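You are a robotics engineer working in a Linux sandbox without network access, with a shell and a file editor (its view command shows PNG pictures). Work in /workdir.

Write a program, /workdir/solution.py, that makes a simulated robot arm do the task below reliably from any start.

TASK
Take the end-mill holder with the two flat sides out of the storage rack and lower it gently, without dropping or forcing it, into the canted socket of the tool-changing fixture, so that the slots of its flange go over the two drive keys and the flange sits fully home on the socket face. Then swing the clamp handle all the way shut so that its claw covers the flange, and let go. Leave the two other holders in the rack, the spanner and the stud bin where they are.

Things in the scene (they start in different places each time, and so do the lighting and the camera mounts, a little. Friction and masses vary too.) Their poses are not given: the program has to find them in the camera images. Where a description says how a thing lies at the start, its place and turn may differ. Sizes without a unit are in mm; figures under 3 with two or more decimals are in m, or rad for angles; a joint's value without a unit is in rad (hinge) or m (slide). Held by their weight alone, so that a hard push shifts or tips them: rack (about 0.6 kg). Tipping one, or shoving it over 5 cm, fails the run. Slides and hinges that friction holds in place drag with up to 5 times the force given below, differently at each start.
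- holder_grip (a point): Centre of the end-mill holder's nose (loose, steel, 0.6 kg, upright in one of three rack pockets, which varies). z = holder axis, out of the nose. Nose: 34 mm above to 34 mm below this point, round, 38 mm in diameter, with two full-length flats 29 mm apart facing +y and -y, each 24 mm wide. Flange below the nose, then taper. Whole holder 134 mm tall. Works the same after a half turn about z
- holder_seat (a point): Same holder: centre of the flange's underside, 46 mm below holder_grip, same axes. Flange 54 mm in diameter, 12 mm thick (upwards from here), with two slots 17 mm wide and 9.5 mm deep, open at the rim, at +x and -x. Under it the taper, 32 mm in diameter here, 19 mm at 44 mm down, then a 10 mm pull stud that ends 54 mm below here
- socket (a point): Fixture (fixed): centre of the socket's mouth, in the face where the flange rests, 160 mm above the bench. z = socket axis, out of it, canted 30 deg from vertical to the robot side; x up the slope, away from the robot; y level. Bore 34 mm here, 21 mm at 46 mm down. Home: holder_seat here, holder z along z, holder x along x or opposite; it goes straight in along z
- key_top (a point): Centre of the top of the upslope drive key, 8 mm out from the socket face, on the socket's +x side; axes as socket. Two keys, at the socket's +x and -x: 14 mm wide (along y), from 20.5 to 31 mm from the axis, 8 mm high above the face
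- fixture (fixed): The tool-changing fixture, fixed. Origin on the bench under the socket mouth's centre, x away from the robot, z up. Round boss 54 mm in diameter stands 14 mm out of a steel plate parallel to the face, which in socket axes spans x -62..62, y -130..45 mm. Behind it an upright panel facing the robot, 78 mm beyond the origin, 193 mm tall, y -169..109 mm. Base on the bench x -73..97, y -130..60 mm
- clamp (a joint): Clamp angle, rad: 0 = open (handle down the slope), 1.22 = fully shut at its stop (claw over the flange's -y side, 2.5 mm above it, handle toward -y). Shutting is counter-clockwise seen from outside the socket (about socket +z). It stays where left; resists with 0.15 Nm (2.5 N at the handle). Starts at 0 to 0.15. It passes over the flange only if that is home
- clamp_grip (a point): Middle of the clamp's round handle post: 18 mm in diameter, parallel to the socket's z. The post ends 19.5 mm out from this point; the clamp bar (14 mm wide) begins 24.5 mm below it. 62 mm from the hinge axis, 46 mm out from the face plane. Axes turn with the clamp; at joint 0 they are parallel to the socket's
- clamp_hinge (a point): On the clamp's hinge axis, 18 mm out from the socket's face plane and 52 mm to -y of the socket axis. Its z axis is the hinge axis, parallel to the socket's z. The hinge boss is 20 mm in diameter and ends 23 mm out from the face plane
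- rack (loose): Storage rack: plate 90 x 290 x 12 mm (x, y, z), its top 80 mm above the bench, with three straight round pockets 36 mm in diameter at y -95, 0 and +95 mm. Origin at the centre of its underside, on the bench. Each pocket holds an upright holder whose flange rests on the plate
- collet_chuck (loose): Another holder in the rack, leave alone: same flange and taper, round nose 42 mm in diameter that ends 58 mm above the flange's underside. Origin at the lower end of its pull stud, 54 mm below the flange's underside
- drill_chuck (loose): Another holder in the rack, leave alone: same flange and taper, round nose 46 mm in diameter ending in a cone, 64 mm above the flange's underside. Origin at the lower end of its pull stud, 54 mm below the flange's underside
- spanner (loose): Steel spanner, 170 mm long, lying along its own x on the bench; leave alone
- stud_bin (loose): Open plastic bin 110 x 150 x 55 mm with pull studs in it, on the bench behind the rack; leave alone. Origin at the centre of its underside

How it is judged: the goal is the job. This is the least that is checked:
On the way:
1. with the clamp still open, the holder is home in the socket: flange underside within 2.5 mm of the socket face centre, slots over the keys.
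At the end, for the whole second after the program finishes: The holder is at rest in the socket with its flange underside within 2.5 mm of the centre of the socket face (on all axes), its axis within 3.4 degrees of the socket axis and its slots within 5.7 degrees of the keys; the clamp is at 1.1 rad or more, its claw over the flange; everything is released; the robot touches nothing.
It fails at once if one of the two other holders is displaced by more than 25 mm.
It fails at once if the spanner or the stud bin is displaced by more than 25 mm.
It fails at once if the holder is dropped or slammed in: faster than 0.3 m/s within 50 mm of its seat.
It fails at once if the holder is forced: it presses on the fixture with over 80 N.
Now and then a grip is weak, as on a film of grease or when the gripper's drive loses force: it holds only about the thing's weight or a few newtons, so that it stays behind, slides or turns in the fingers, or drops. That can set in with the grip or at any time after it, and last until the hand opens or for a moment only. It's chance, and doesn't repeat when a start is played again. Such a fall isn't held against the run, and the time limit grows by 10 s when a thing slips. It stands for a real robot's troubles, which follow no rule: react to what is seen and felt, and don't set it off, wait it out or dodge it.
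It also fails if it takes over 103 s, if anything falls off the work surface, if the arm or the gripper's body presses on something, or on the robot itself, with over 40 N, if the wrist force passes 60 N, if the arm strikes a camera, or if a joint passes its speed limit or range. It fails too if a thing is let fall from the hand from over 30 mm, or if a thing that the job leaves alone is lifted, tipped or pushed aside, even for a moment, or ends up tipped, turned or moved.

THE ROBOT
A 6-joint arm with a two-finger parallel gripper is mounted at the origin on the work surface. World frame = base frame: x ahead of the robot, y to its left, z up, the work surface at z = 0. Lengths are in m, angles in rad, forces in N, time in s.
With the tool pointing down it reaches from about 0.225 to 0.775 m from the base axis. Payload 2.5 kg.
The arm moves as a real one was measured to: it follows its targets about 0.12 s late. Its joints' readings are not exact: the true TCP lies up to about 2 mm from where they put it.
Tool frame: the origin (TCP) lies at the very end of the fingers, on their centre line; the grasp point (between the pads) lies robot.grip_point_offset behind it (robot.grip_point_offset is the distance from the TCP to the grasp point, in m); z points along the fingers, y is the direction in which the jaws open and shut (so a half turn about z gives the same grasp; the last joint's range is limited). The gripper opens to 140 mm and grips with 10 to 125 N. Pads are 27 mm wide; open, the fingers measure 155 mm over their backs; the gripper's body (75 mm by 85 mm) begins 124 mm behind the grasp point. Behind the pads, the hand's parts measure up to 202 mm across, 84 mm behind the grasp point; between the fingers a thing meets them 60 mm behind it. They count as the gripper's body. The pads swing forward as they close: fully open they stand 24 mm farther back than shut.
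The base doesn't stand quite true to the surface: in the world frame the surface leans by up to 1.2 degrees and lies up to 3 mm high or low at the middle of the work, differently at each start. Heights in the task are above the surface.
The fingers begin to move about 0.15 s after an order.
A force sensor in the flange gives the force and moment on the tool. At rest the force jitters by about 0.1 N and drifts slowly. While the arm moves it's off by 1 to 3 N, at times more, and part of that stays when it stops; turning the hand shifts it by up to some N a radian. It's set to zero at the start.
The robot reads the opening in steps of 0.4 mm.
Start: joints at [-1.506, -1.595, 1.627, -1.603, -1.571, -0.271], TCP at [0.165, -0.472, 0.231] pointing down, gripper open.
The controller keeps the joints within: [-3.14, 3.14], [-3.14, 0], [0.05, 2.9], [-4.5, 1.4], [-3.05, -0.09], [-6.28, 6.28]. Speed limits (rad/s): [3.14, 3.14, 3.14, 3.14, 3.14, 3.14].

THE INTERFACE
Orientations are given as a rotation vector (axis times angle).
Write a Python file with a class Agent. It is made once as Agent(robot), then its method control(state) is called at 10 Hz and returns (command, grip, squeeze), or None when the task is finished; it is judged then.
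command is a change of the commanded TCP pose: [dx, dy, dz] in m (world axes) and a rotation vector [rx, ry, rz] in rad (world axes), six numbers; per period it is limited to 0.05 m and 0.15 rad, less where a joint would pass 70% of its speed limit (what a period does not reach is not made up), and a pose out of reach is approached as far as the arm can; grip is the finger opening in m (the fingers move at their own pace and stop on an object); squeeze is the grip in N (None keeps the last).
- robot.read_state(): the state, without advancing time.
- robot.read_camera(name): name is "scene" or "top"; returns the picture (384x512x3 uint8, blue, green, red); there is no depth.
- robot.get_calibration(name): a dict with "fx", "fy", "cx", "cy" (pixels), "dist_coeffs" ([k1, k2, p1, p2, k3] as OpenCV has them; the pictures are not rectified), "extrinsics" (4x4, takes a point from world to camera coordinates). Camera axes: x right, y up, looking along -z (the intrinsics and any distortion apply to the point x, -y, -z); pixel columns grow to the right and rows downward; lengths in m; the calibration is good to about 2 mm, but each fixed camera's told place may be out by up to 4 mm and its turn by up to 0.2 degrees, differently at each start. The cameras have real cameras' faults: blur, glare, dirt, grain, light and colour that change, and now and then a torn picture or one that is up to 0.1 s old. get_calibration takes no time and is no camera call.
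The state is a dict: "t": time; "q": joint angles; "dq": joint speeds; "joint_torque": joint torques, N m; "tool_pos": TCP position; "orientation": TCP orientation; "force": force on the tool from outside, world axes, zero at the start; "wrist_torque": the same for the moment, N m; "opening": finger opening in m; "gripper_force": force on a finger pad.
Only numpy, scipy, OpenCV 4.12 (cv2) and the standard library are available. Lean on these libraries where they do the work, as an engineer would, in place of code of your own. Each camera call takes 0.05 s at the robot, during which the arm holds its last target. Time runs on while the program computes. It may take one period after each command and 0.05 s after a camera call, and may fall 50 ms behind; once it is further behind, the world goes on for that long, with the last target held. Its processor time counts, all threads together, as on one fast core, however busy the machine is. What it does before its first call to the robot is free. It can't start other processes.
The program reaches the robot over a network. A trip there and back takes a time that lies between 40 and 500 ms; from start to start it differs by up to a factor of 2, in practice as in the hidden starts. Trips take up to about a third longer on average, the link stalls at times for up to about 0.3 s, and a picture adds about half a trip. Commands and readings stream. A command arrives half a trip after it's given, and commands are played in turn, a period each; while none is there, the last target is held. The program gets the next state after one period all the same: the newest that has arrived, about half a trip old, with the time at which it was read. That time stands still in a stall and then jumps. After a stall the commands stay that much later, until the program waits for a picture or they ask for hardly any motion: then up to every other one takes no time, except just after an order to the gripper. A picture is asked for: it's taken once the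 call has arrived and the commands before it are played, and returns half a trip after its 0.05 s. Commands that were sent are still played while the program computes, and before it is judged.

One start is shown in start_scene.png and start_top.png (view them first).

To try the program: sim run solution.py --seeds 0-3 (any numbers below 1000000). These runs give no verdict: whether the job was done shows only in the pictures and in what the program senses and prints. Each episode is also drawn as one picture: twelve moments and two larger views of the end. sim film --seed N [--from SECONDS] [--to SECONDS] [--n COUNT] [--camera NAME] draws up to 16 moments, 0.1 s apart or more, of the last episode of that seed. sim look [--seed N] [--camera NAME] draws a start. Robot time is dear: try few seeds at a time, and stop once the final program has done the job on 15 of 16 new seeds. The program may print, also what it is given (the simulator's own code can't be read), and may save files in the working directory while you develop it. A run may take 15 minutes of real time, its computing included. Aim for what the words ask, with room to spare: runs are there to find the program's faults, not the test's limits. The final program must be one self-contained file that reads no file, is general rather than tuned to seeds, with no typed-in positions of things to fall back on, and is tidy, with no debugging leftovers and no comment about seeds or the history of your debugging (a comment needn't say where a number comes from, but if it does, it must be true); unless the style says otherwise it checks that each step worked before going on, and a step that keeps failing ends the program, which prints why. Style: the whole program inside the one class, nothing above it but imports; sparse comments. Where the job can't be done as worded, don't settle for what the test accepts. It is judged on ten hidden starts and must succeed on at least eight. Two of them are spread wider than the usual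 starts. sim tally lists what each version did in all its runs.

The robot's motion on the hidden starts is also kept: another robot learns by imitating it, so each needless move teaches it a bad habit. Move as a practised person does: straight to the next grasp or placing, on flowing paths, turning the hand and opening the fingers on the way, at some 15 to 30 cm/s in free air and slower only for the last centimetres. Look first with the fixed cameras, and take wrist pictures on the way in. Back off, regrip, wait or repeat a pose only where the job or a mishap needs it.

View /workdir/start_scene.png

View /workdir/start_top.png

```bash
cd /workdir; ls -la; sim --help; sim run --help; sim look --help; sim film --help; nproc; python3 -V
```

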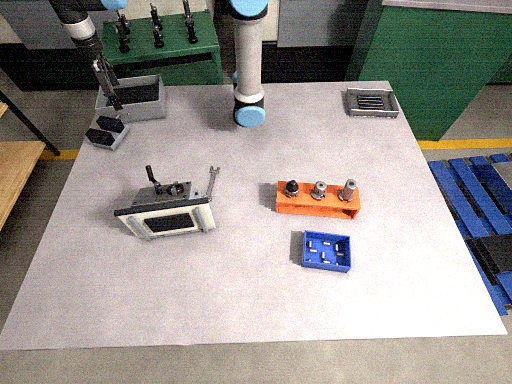

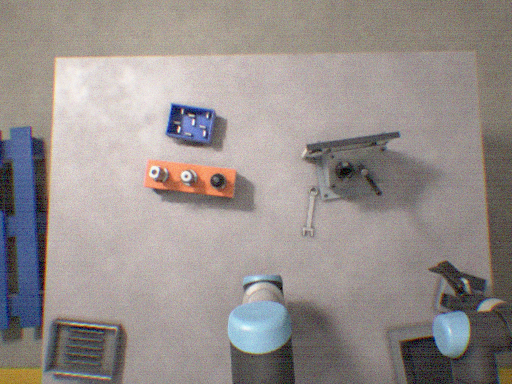

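```text
total 828
drwxr-xr-x  3 agent agent   4096 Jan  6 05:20 .
drwxr-xr-x 23 root  root    4096 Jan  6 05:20 ..
drwxr-xr-x  2 agent agent   4096 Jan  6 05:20 pics
-rw-r--r--  1 agent agent 418191 Jan  1  1970 start_scene.png
-rw-r--r--  1 agent agent 412351 Jan  1  1970 start_top.png
usage: sim [-h] {run,look,film,tally} ...

positional arguments:
  {run,look,film,tally}

options:
  -h, --help            show this help message and exit
usage: sim run [-h] [--seeds SEEDS] [--film] program

positional arguments:
  program

options:
  -h, --help     show this help message and exit
  --seeds SEEDS
  --film
usage: sim look [-h] [--seed SEED] [--camera CAMERA]

options:
  -h, --help       show this help message and exit
  --seed SEED
  --camera CAMERA
usage: sim film [-h] [--seed SEED] [--from START] [--to STOP] [--n N]
                [--camera CAMERA]

options:
  -h, --help       show this help message and exit
  --seed SEED
  --from START
  --to STOP
  --n N
  --camera CAMERA
4
Python 3.13.15
```

```bash
cd /workdir; mkdir -p data; cat > probe.py <<'E'
import numpy as np, cv2, pickle, time, os
class Agent:
    def __init__(s, robot):
        s.r=robot
        print([a for a in dir(robot) if not a.startswith('_')], robot.grip_point_offset)
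        d={'cal':{n:robot.get_calibration(n) for n in('scene','top')},'im':{'scene':[],'top':[]},'t':[]}
        print(d['cal']); print(robot.read_state())
        for i in range(6):
            for n in('scene','top'):
                d['im'][n].append(robot.read_camera(n)); d['t'].append(robot.read_state()['t'])
        print(d['t'])
        pickle.dump(d,open('/workdir/data/p_%d_%d.pkl'%(time.time()*1000,os.getpid()),'wb'))
    def control(s,st): return None
E
sim run probe.py --seeds 0-3; ls data pics; sim look --seed 0 --camera top; pip list 2>/dev/null
```

```text
seed 0: ran (6.53 s)
  peaks (forces smoothed over 0.04 s; joint_speed as a share of its limit): {'wrist_N': 0.03, 'joint_speed': 0.0}
  printed:
    ['IKError', 'get_calibration', 'grip_point_offset', 'read_camera', 'read_state'] 0.0188
    {'scene': {'fx': 265.70666666666665, 'fy': 265.70666666666665, 'cx': 255.5, 'cy': 191.5, 'dist_coeffs': array([0.0016, 0.    , 0.    , 0.    , 0.    ]), 'extrinsics': array([[ 0.00540537,  0.99986821,  0.01530848, -0.0370632 ],
           [-0.85688427, -0.00326015,  0.51549851,  0.37257989],
           [ 0.51548048, -0.01590406,  0.85675372, -1.26267734],
           [ 0.        ,  0.        ,  0.        ,  1.        ]])}, 'top': {'fx': 391.672, 'fy': 391.672, 'cx': 253.02800000000002, 'cy': 173.652, 'dist_coeffs': array([0., 0., 0., 0., 0.]), 'extrinsics': array([[-0.00591418, -0.99994054, -0.00916194,  0.02182173],
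           [ 0.99232757, -0.00700015,  0.12343819, -0.53073719],
           [-0.12349498, -0.00836161,  0.99230997, -1.26060652],
           [ 0.        ,  0.        ,  0.        ,  1.        ]])}}
    {'t': 0.0, 'q': array([-1.506312, -1.594512,  1.627224, -1.6035  , -1.5708  , -0.271344]), 'dq': array([ 1.59863395e-03, -7.79642445e-04, -3.10784211e-03, -7.85533642e-04,
           -2.00392792e-03,  2.49140317e-05]), 'joint_torque': array([-1.29337073e-01, -2.20319786e+01, -2.37181437e+01, -2.72091066e+00,
           -1.82665427e-02,  2.51198877e-02]), 'tool_pos': array([ 0.16476141, -0.47207319,  0.23119284]), 'orientation': array([-2.56145575e+00,  1.81893452e+00,  1.27237429e-05]), 'force': array([0., 0., 0.]), 'wrist_torque': array([-2.76109733e-05, -3.88495216e-04,  2.35004796e-04]), 'gripper_force': 0.0, 'opening': 0.139875}
    [0.2667, 0.7167, 1.175, 1.5833, 2.0083, 2.4333, 2.9167, 3.3917, 3.8, 4.25, 4.6917, 5.1167]
seed 1: ran (7.19 s)
  peaks (forces smoothed over 0.04 s; joint_speed as a share of its limit): {'wrist_N': 0.03, 'joint_speed': 0.0}
  printed:
    ['IKError', 'get_calibration', 'grip_point_offset', 'read_camera', 'read_state'] 0.0188
    {'scene': {'fx': 265.70666666666665, 'fy': 265.70666666666665, 'cx': 255.5, 'cy': 191.5, 'dist_coeffs': array([0.0016, 0.    , 0.    , 0.    , 0.    ]), 'extrinsics': array([[ 0.07195628,  0.99740639,  0.00166992, -0.07715594],
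           [-0.83357124,  0.05921711,  0.54922884,  0.35779816],
           [ 0.54770547, -0.04091246,  0.83567032, -1.24632017],
           [ 0.        ,  0.        ,  0.        ,  1.        ]])}, 'top': {'fx': 391.672, 'fy': 391.672, 'cx': 253.02800000000002, 'cy': 173.652, 'dist_coeffs': array([0., 0., 0., 0., 0.]), 'extrinsics': array([[-2.04397496e-02, -9.99791027e-01,  3.45030000e-04,
             4.04233922e-02],
           [ 9.93170612e-01, -2.02647502e-02,  1.14897670e-01,
            -5.27594491e-01],
           [-1.14866668e-01,  2.69115326e-03,  9.93377273e-01,
            -1.28759144e+00],
           [ 0.00000000e+00,  0.00000000e+00,  0.00000000e+00,
             1.00000000e+00]])}}
    {'t': 0.0, 'q': array([-1.5063  , -1.594488,  1.6272  , -1.603512, -1.5708  , -0.271296]), 'dq': array([-0.00068349,  0.00041269, -0.00209755, -0.00017987,  0.00298352,
            0.00244252]), 'joint_torque': array([  0.45176649, -22.59330371, -23.65546611,  -2.68965678,
             0.08362612,   0.05852216]), 'tool_pos': array([ 0.16476799, -0.47208551,  0.23119428]), 'orientation': array([ 2.56142217e+00, -1.81898004e+00, -8.42219005e-07]), 'force': array([0., 0., 0.]), 'wrist_torque': array([0.00450288, 0.00300175, 0.00169673]), 'gripper_force': 0.0, 'opening': 0.139875}
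    [0.3417, 0.9, 1.35, 1.8833, 2.35, 2.825, 3.35, 3.8, 4.2833, 4.7833, 5.2833, 5.7417]
seed 2: ran (6.33 s)
  peaks (forces smoothed over 0.04 s; joint_speed as a share of its limit): {'wrist_N': 0.02, 'joint_speed': 0.0}
  printed:
    ['IKError', 'get_calibration', 'grip_point_offset', 'read_camera', 'read_state'] 0.0188
    {'scene': {'fx': 265.70666666666665, 'fy': 265.70666666666665, 'cx': 255.5, 'cy': 191.5, 'dist_coeffs': array([0.0016, 0.    , 0.    , 0.    , 0.    ]), 'extrinsics': array([[-1.05460512e-02,  9.99943827e-01,  1.05982296e-03,
            -1.24158457e-02],
           [-8.53006951e-01, -9.54941994e-03,  5.21812180e-01,
             3.84553594e-01],
           [ 5.21792989e-01,  4.59902162e-03,  8.53059743e-01,
            -1.26179970e+00],
           [ 0.00000000e+00,  0.00000000e+00,  0.00000000e+00,
             1.00000000e+00]])}, 'top': {'fx': 391.672, 'fy': 391.672, 'cx': 253.02800000000002, 'cy': 173.652, 'dist_coeffs': array([0., 0., 0., 0., 0.]), 'extrinsics': array([[ 0.01235435, -0.9998483 ,  0.01227824,  0.00962467],
           [ 0.99142755,  0.01384576,  0.12992195, -0.53110193],
           [-0.13007225,  0.01056789,  0.9914482 , -1.28311212],
           [ 0.        ,  0.        ,  0.        ,  1.        ]])}}
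    {'t': 0.0, 'q': array([-1.506276, -1.594488,  1.627212, -1.6035  , -1.570812, -0.271272]), 'dq': array([-0.00072278, -0.00124747,  0.00202917,  0.00101242,  0.00245422,
           -0.00217068]), 'joint_torque': array([-2.62292873e-01, -2.20614068e+01, -2.37260997e+01, -2.72682214e+00,
           -2.02200448e-02, -4.52817293e-02]), 'tool_pos': array([ 0.16477466, -0.47207343,  0.23118718]), 'orientation': array([-2.56142158e+00,  1.81897961e+00,  3.92390249e-05]), 'force': array([0., 0., 0.]), 'wrist_torque': array([-6.91243239e-05,  6.54170154e-04,  4.93305430e-04]), 'gripper_force': 0.0, 'opening': 0.139875}
    [0.3, 0.7083, 1.1417, 1.55, 1.9667, 2.3583, 2.7833, 3.1833, 3.6083, 4.0167, 4.45, 4.9167]
seed 3: ran (7.24 s)
  peaks (forces smoothed over 0.04 s; joint_speed as a share of its limit): {'wrist_N': 0.03, 'joint_speed': 0.0}
  printed:
    ['IKError', 'get_calibration', 'grip_point_offset', 'read_camera', 'read_state'] 0.0188
    {'scene': {'fx': 265.70666666666665, 'fy': 265.70666666666665, 'cx': 255.5, 'cy': 191.5, 'dist_coeffs': array([0.0016, 0.    , 0.    , 0.    , 0.    ]), 'extrinsics': array([[ 0.01583969,  0.99987296,  0.0017816 , -0.02864456],
           [-0.86251296,  0.0127623 ,  0.50587401,  0.39043681],
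           [ 0.505787  , -0.00954954,  0.86260554, -1.25323484],
           [ 0.        ,  0.        ,  0.        ,  1.        ]])}, 'top': {'fx': 391.672, 'fy': 391.672, 'cx': 253.02800000000002, 'cy': 173.652, 'dist_coeffs': array([0., 0., 0., 0., 0.]), 'extrinsics': array([[ 0.02346101, -0.99963271, -0.01356547,  0.03517573],
           [ 0.99261177,  0.02167616,  0.11938182, -0.50941789],
           [-0.11904392, -0.01626606,  0.99275574, -1.2838452 ],
           [ 0.        ,  0.        ,  0.        ,  1.        ]])}}
    {'t': 0.0, 'q': array([-1.506288, -1.594488,  1.6272  , -1.6035  , -1.570764, -0.271296]), 'dq': array([-0.00136956,  0.00137709,  0.00032662,  0.00142637, -0.00020025,
           -0.00151143]), 'joint_torque': array([-5.22239800e-01, -2.25448837e+01, -2.37133824e+01, -2.63855907e+00,
           -2.06593067e-02, -9.03099406e-03]), 'tool_pos': array([ 0.16478575, -0.47207862,  0.23119308]), 'orientation': array([-2.56141542e+00,  1.81895212e+00, -3.11750837e-05]), 'force': array([0., 0., 0.]), 'wrist_torque': array([-0.00354487,  0.00055522,  0.00270234]), 'gripper_force': 0.0, 'opening': 0.139875}
    [0.35, 0.8583, 1.3583, 1.825, 2.2917, 2.8083, 3.3167, 3.825, 4.3417, 4.825, 5.2583, 5.75]
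4 run
data:
p_1799212873452_865.pkl
p_1799212873956_863.pkl
p_1799212874005_866.pkl
p_1799212875098_864.pkl

pics:
picture: /workdir/pics/look_1.png
```

```bash
cd /workdir; cat > v.py <<'E'
import pickle,glob,cv2,numpy as np
fs=sorted(glob.glob('data/p_*'))
T=[];S=[]
for f in fs:
    d=pickle.load(open(f,'rb'))
    print(f,d['t'][:2])
    T.append(np.mean(d['im']['top'],0).astype(np.uint8)); S.append(np.mean(d['im']['scene'],0).astype(np.uint8))
cv2.imwrite('pics/a.png',np.vstack([cv2.resize(t[70:270,100:450],None,fx=4,fy=4,interpolation=cv2.INTER_CUBIC) for t in T[:2]]))
cv2.imwrite('pics/b.png',np.vstack([cv2.resize(t[120:300,70:420],None,fx=4,fy=4,interpolation=cv2.INTER_CUBIC) for t in S[:2]]))
cv2.imwrite('pics/c.png',np.vstack([np.hstack(T),np.hstack(S)]))
E
python3 v.py; python3 -c "import cv2;print(cv2.imread('pics/look_1.png').shape)"; python3 -c "import matplotlib, mujoco"
```

View /workdir/pics/a.png

View /workdir/pics/b.png

View /workdir/pics/c.png

View /workdir/pics/look_1.png

```text
data/p_1799212873452_865.pkl [0.3, 0.7083]
data/p_1799212873956_863.pkl [0.2667, 0.7167]
data/p_1799212874005_866.pkl [0.35, 0.8583]
data/p_1799212875098_864.pkl [0.3417, 0.9]
(384, 512, 3)
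Traceback (most recent call last):
  File "<string>", line 1, in <module>
    import matplotlib, mujoco
ModuleNotFoundError: No module named 'matplotlib'
```

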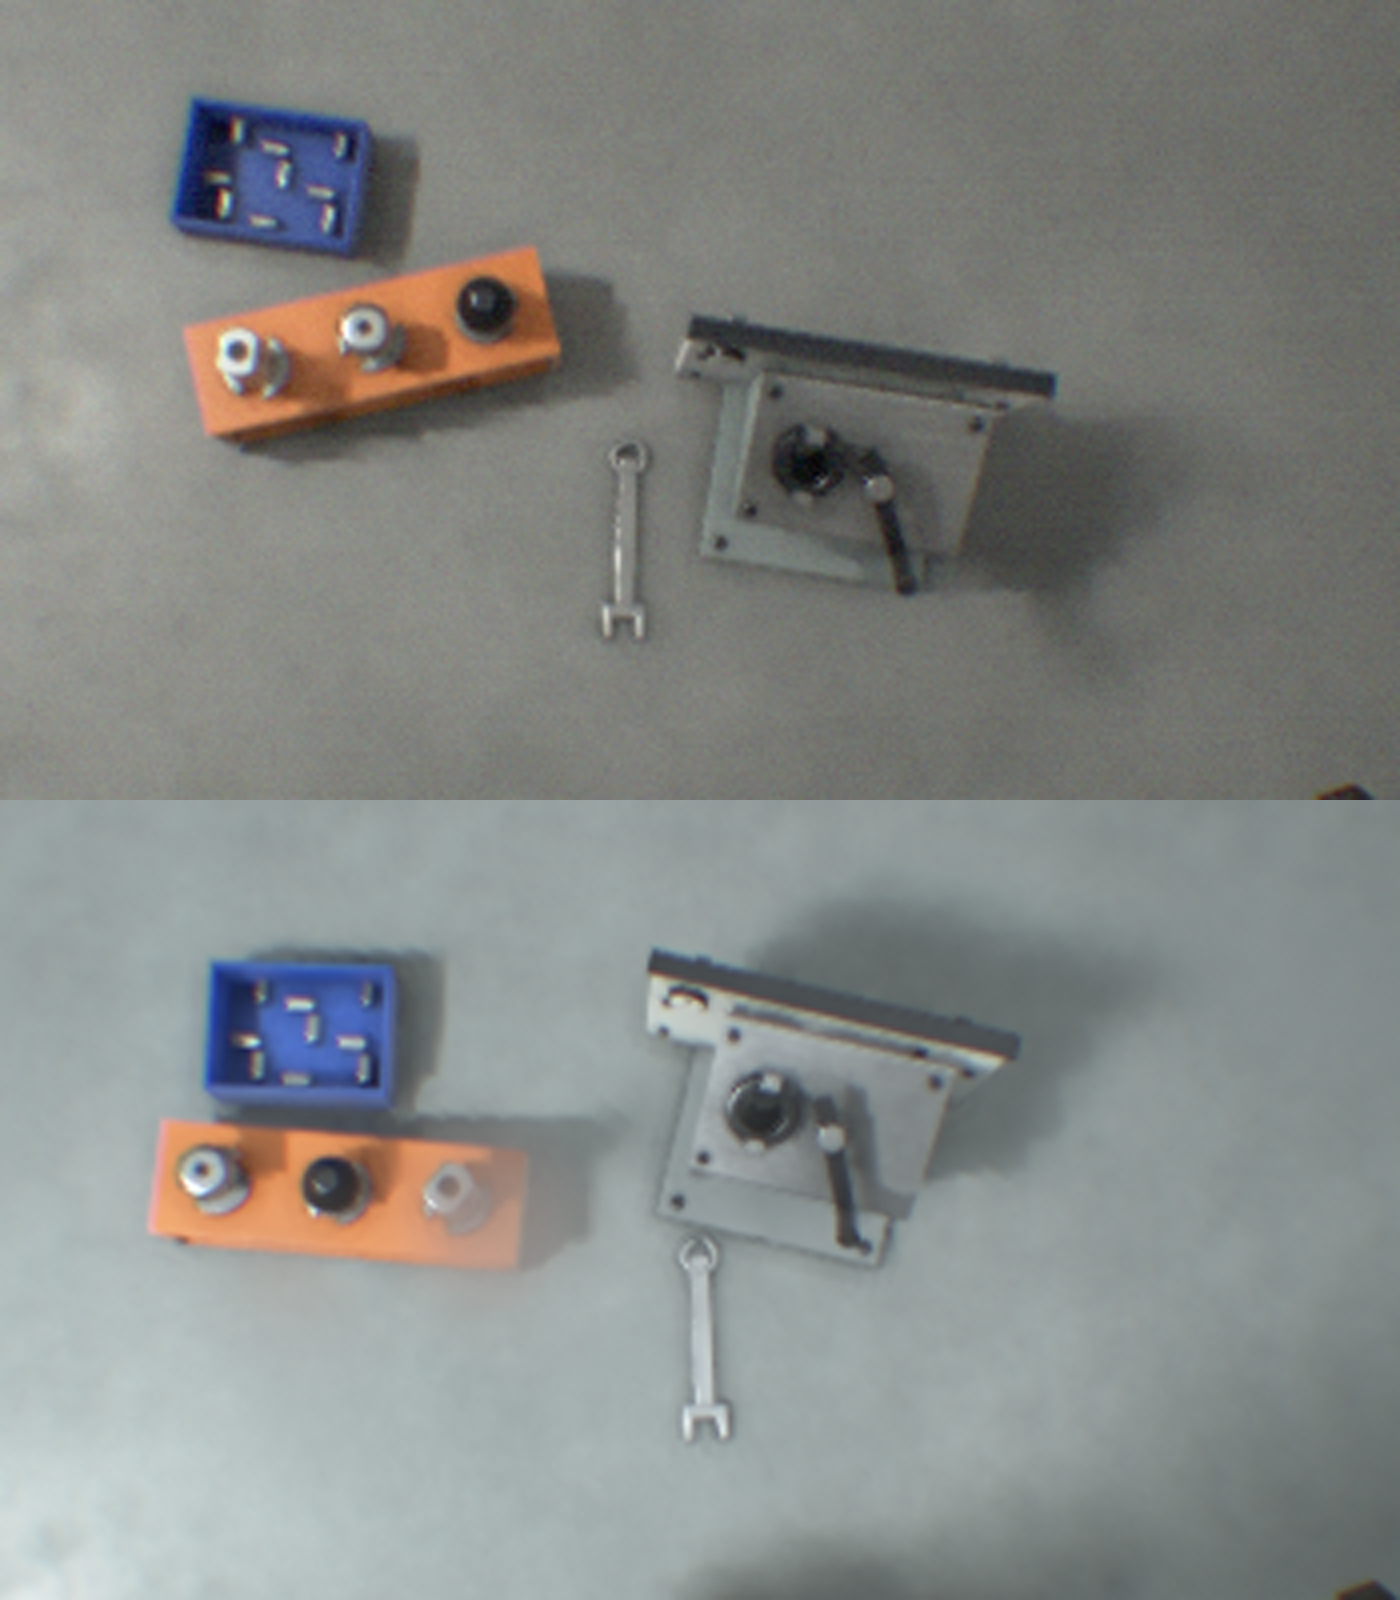

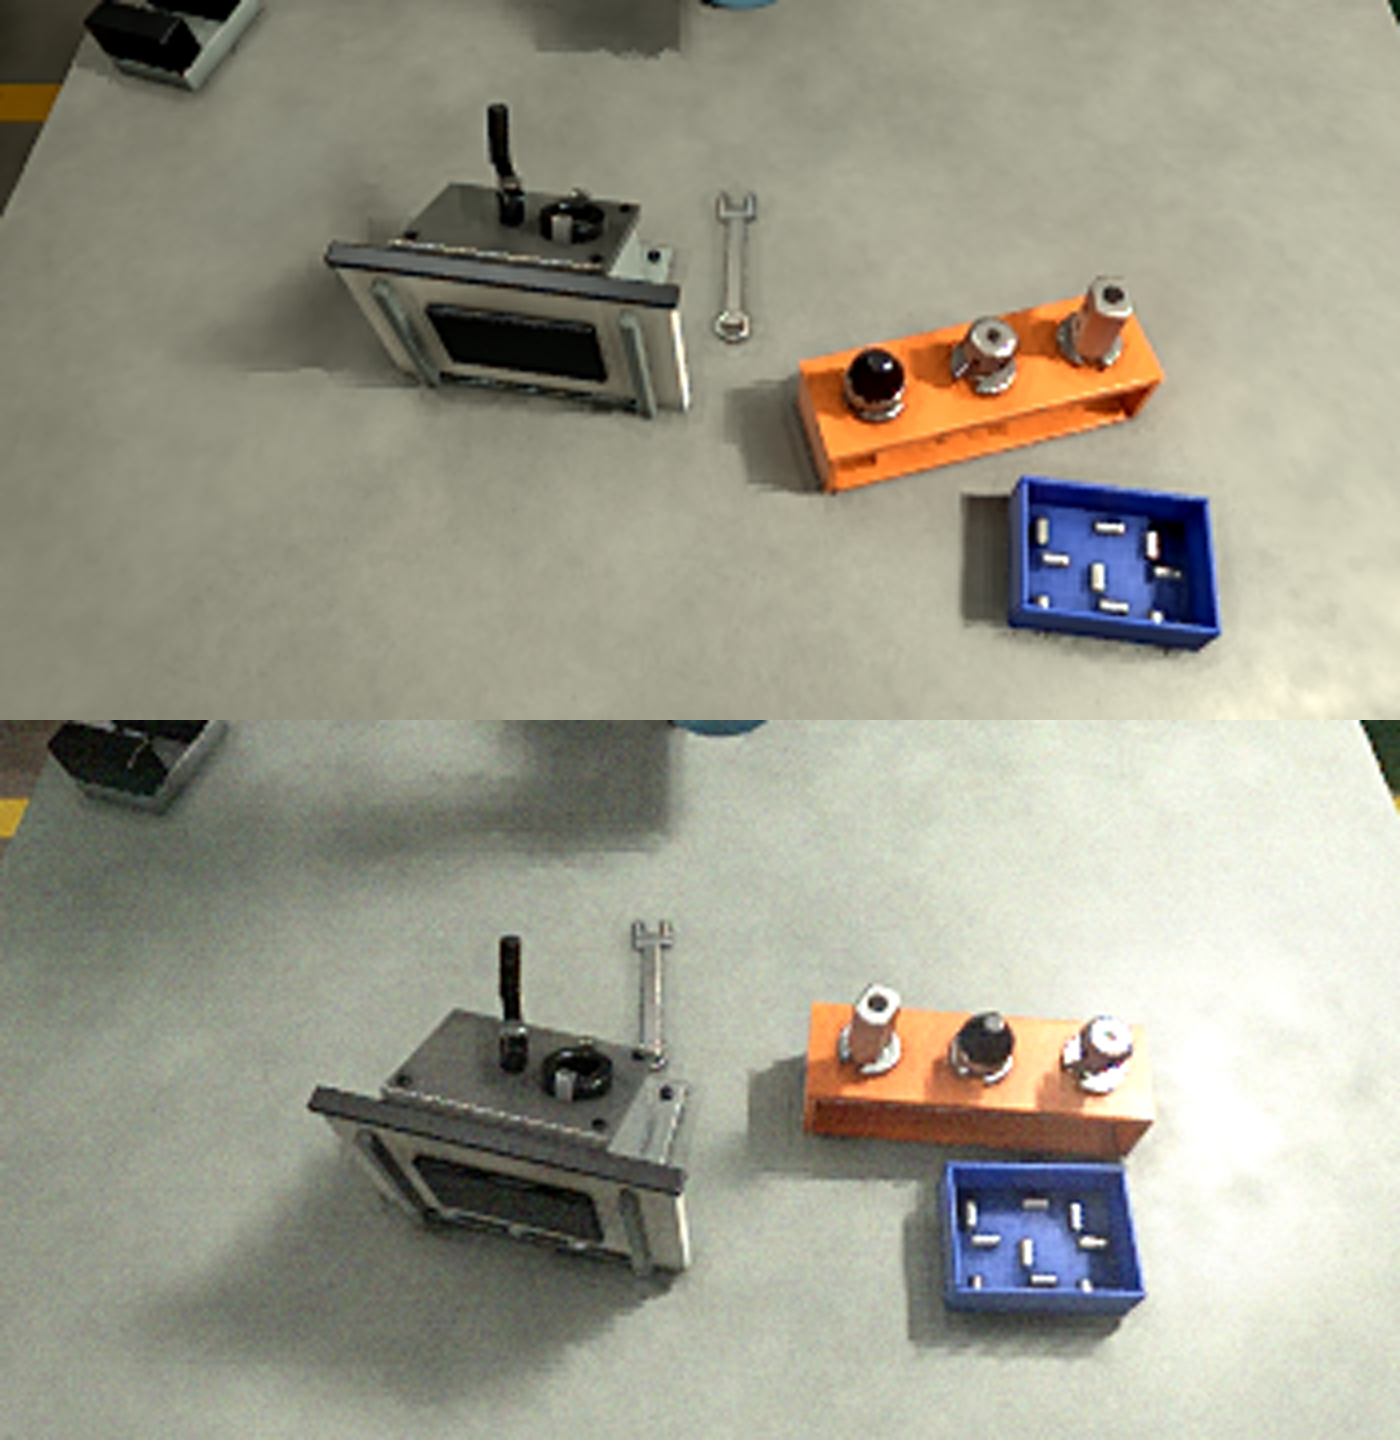

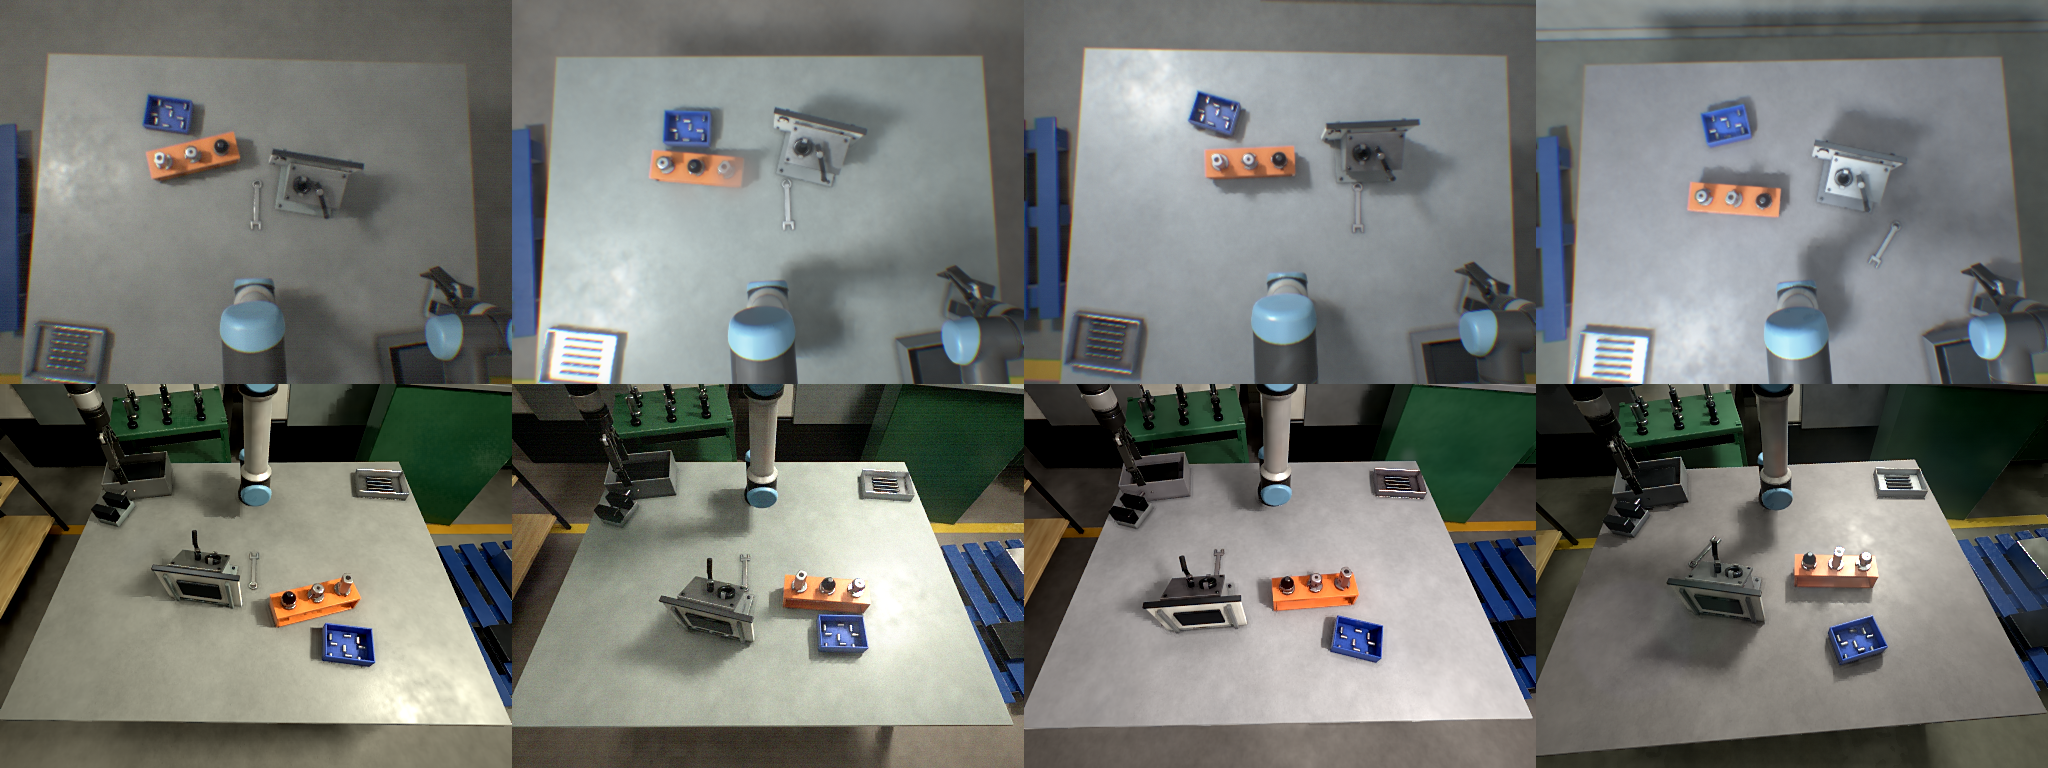

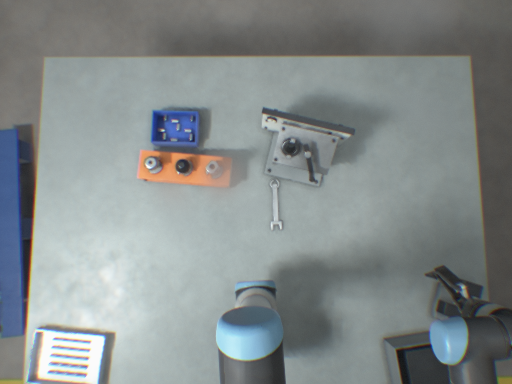

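```bash
cd /workdir; cat > probe.py <<'E'
import numpy as np, cv2, pickle, time, os
class Agent:
    def __init__(s, robot):
        d={'cal':{n:robot.get_calibration(n) for n in('scene','top')},'im':{'scene':[],'top':[]},'t':[]}
        for i in range(3):
            for n in('scene','top'):
                d['im'][n].append(robot.read_camera(n)); d['t'].append(robot.read_state()['t'])
        f='/workdir/data/p_%d_%d.pkl'%(time.time()*1000,os.getpid())
        print(f,d['t'][-1]/6)
        pickle.dump(d,open(f,'wb'))
    def control(s,st): return None
E
cd data; mv p_*865.pkl s2.pkl; mv p_*863.pkl s0.pkl; mv p_*866.pkl s3.pkl; mv p_*864.pkl s1.pkl; cd ..
sim run probe.py --seeds 4-23 > o.txt; python3 - <<'E'
import re,os
t=open('o.txt').read()
for s,f,l in re.findall(r'seed (\d+):.*?(/workdir/data/\S+) (\S+)',t,re.S):
    os.rename(f,'data/s%s.pkl'%s); print(s,l)
E
tail -5 o.txt; ls pics
cat > v.py <<'E'
import pickle,glob,cv2,numpy as np
T=[];S=[]
for i in range(4,24):
    d=pickle.load(open('data/s%d.pkl'%i,'rb'))
    T.append(np.mean(d['im']['top'],0).astype(np.uint8)[50:290,80:460]); S.append(np.mean(d['im']['scene'],0).astype(np.uint8)[90:330,60:440])
cv2.imwrite('pics/a.png',np.vstack([np.hstack(T[i:i+4]) for i in range(0,20,4)]))
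cv2.imwrite('pics/b.png',np.vstack([np.hstack(S[i:i+4]) for i in range(0,20,4)]))
E
python3 v.py
```

View /workdir/pics/a.png

View /workdir/pics/b.png

```text
4 0.39166666666666666
5 0.4236166666666667
6 0.51945
7 0.5291666666666667
8 0.5499999999999999
9 0.41250000000000003
10 0.44028333333333336
11 0.5263833333333333
12 0.7166666666666667
13 0.39166666666666666
14 0.4152833333333333
15 0.38471666666666665
16 0.6625
17 0.5125000000000001
18 0.5472166666666667
19 0.6097166666666667
20 0.5625
21 0.3972166666666667
22 0.6
23 0.48195000000000005
seed 23: ran (4.36 s)
  peaks (forces smoothed over 0.04 s; joint_speed as a share of its limit): {'wrist_N': 0.03, 'joint_speed': 0.0}
  printed:
    /workdir/data/p_1799212986870_8625.pkl 0.48195000000000005
20 run
a.png
b.png
c.png
look_1.png
```

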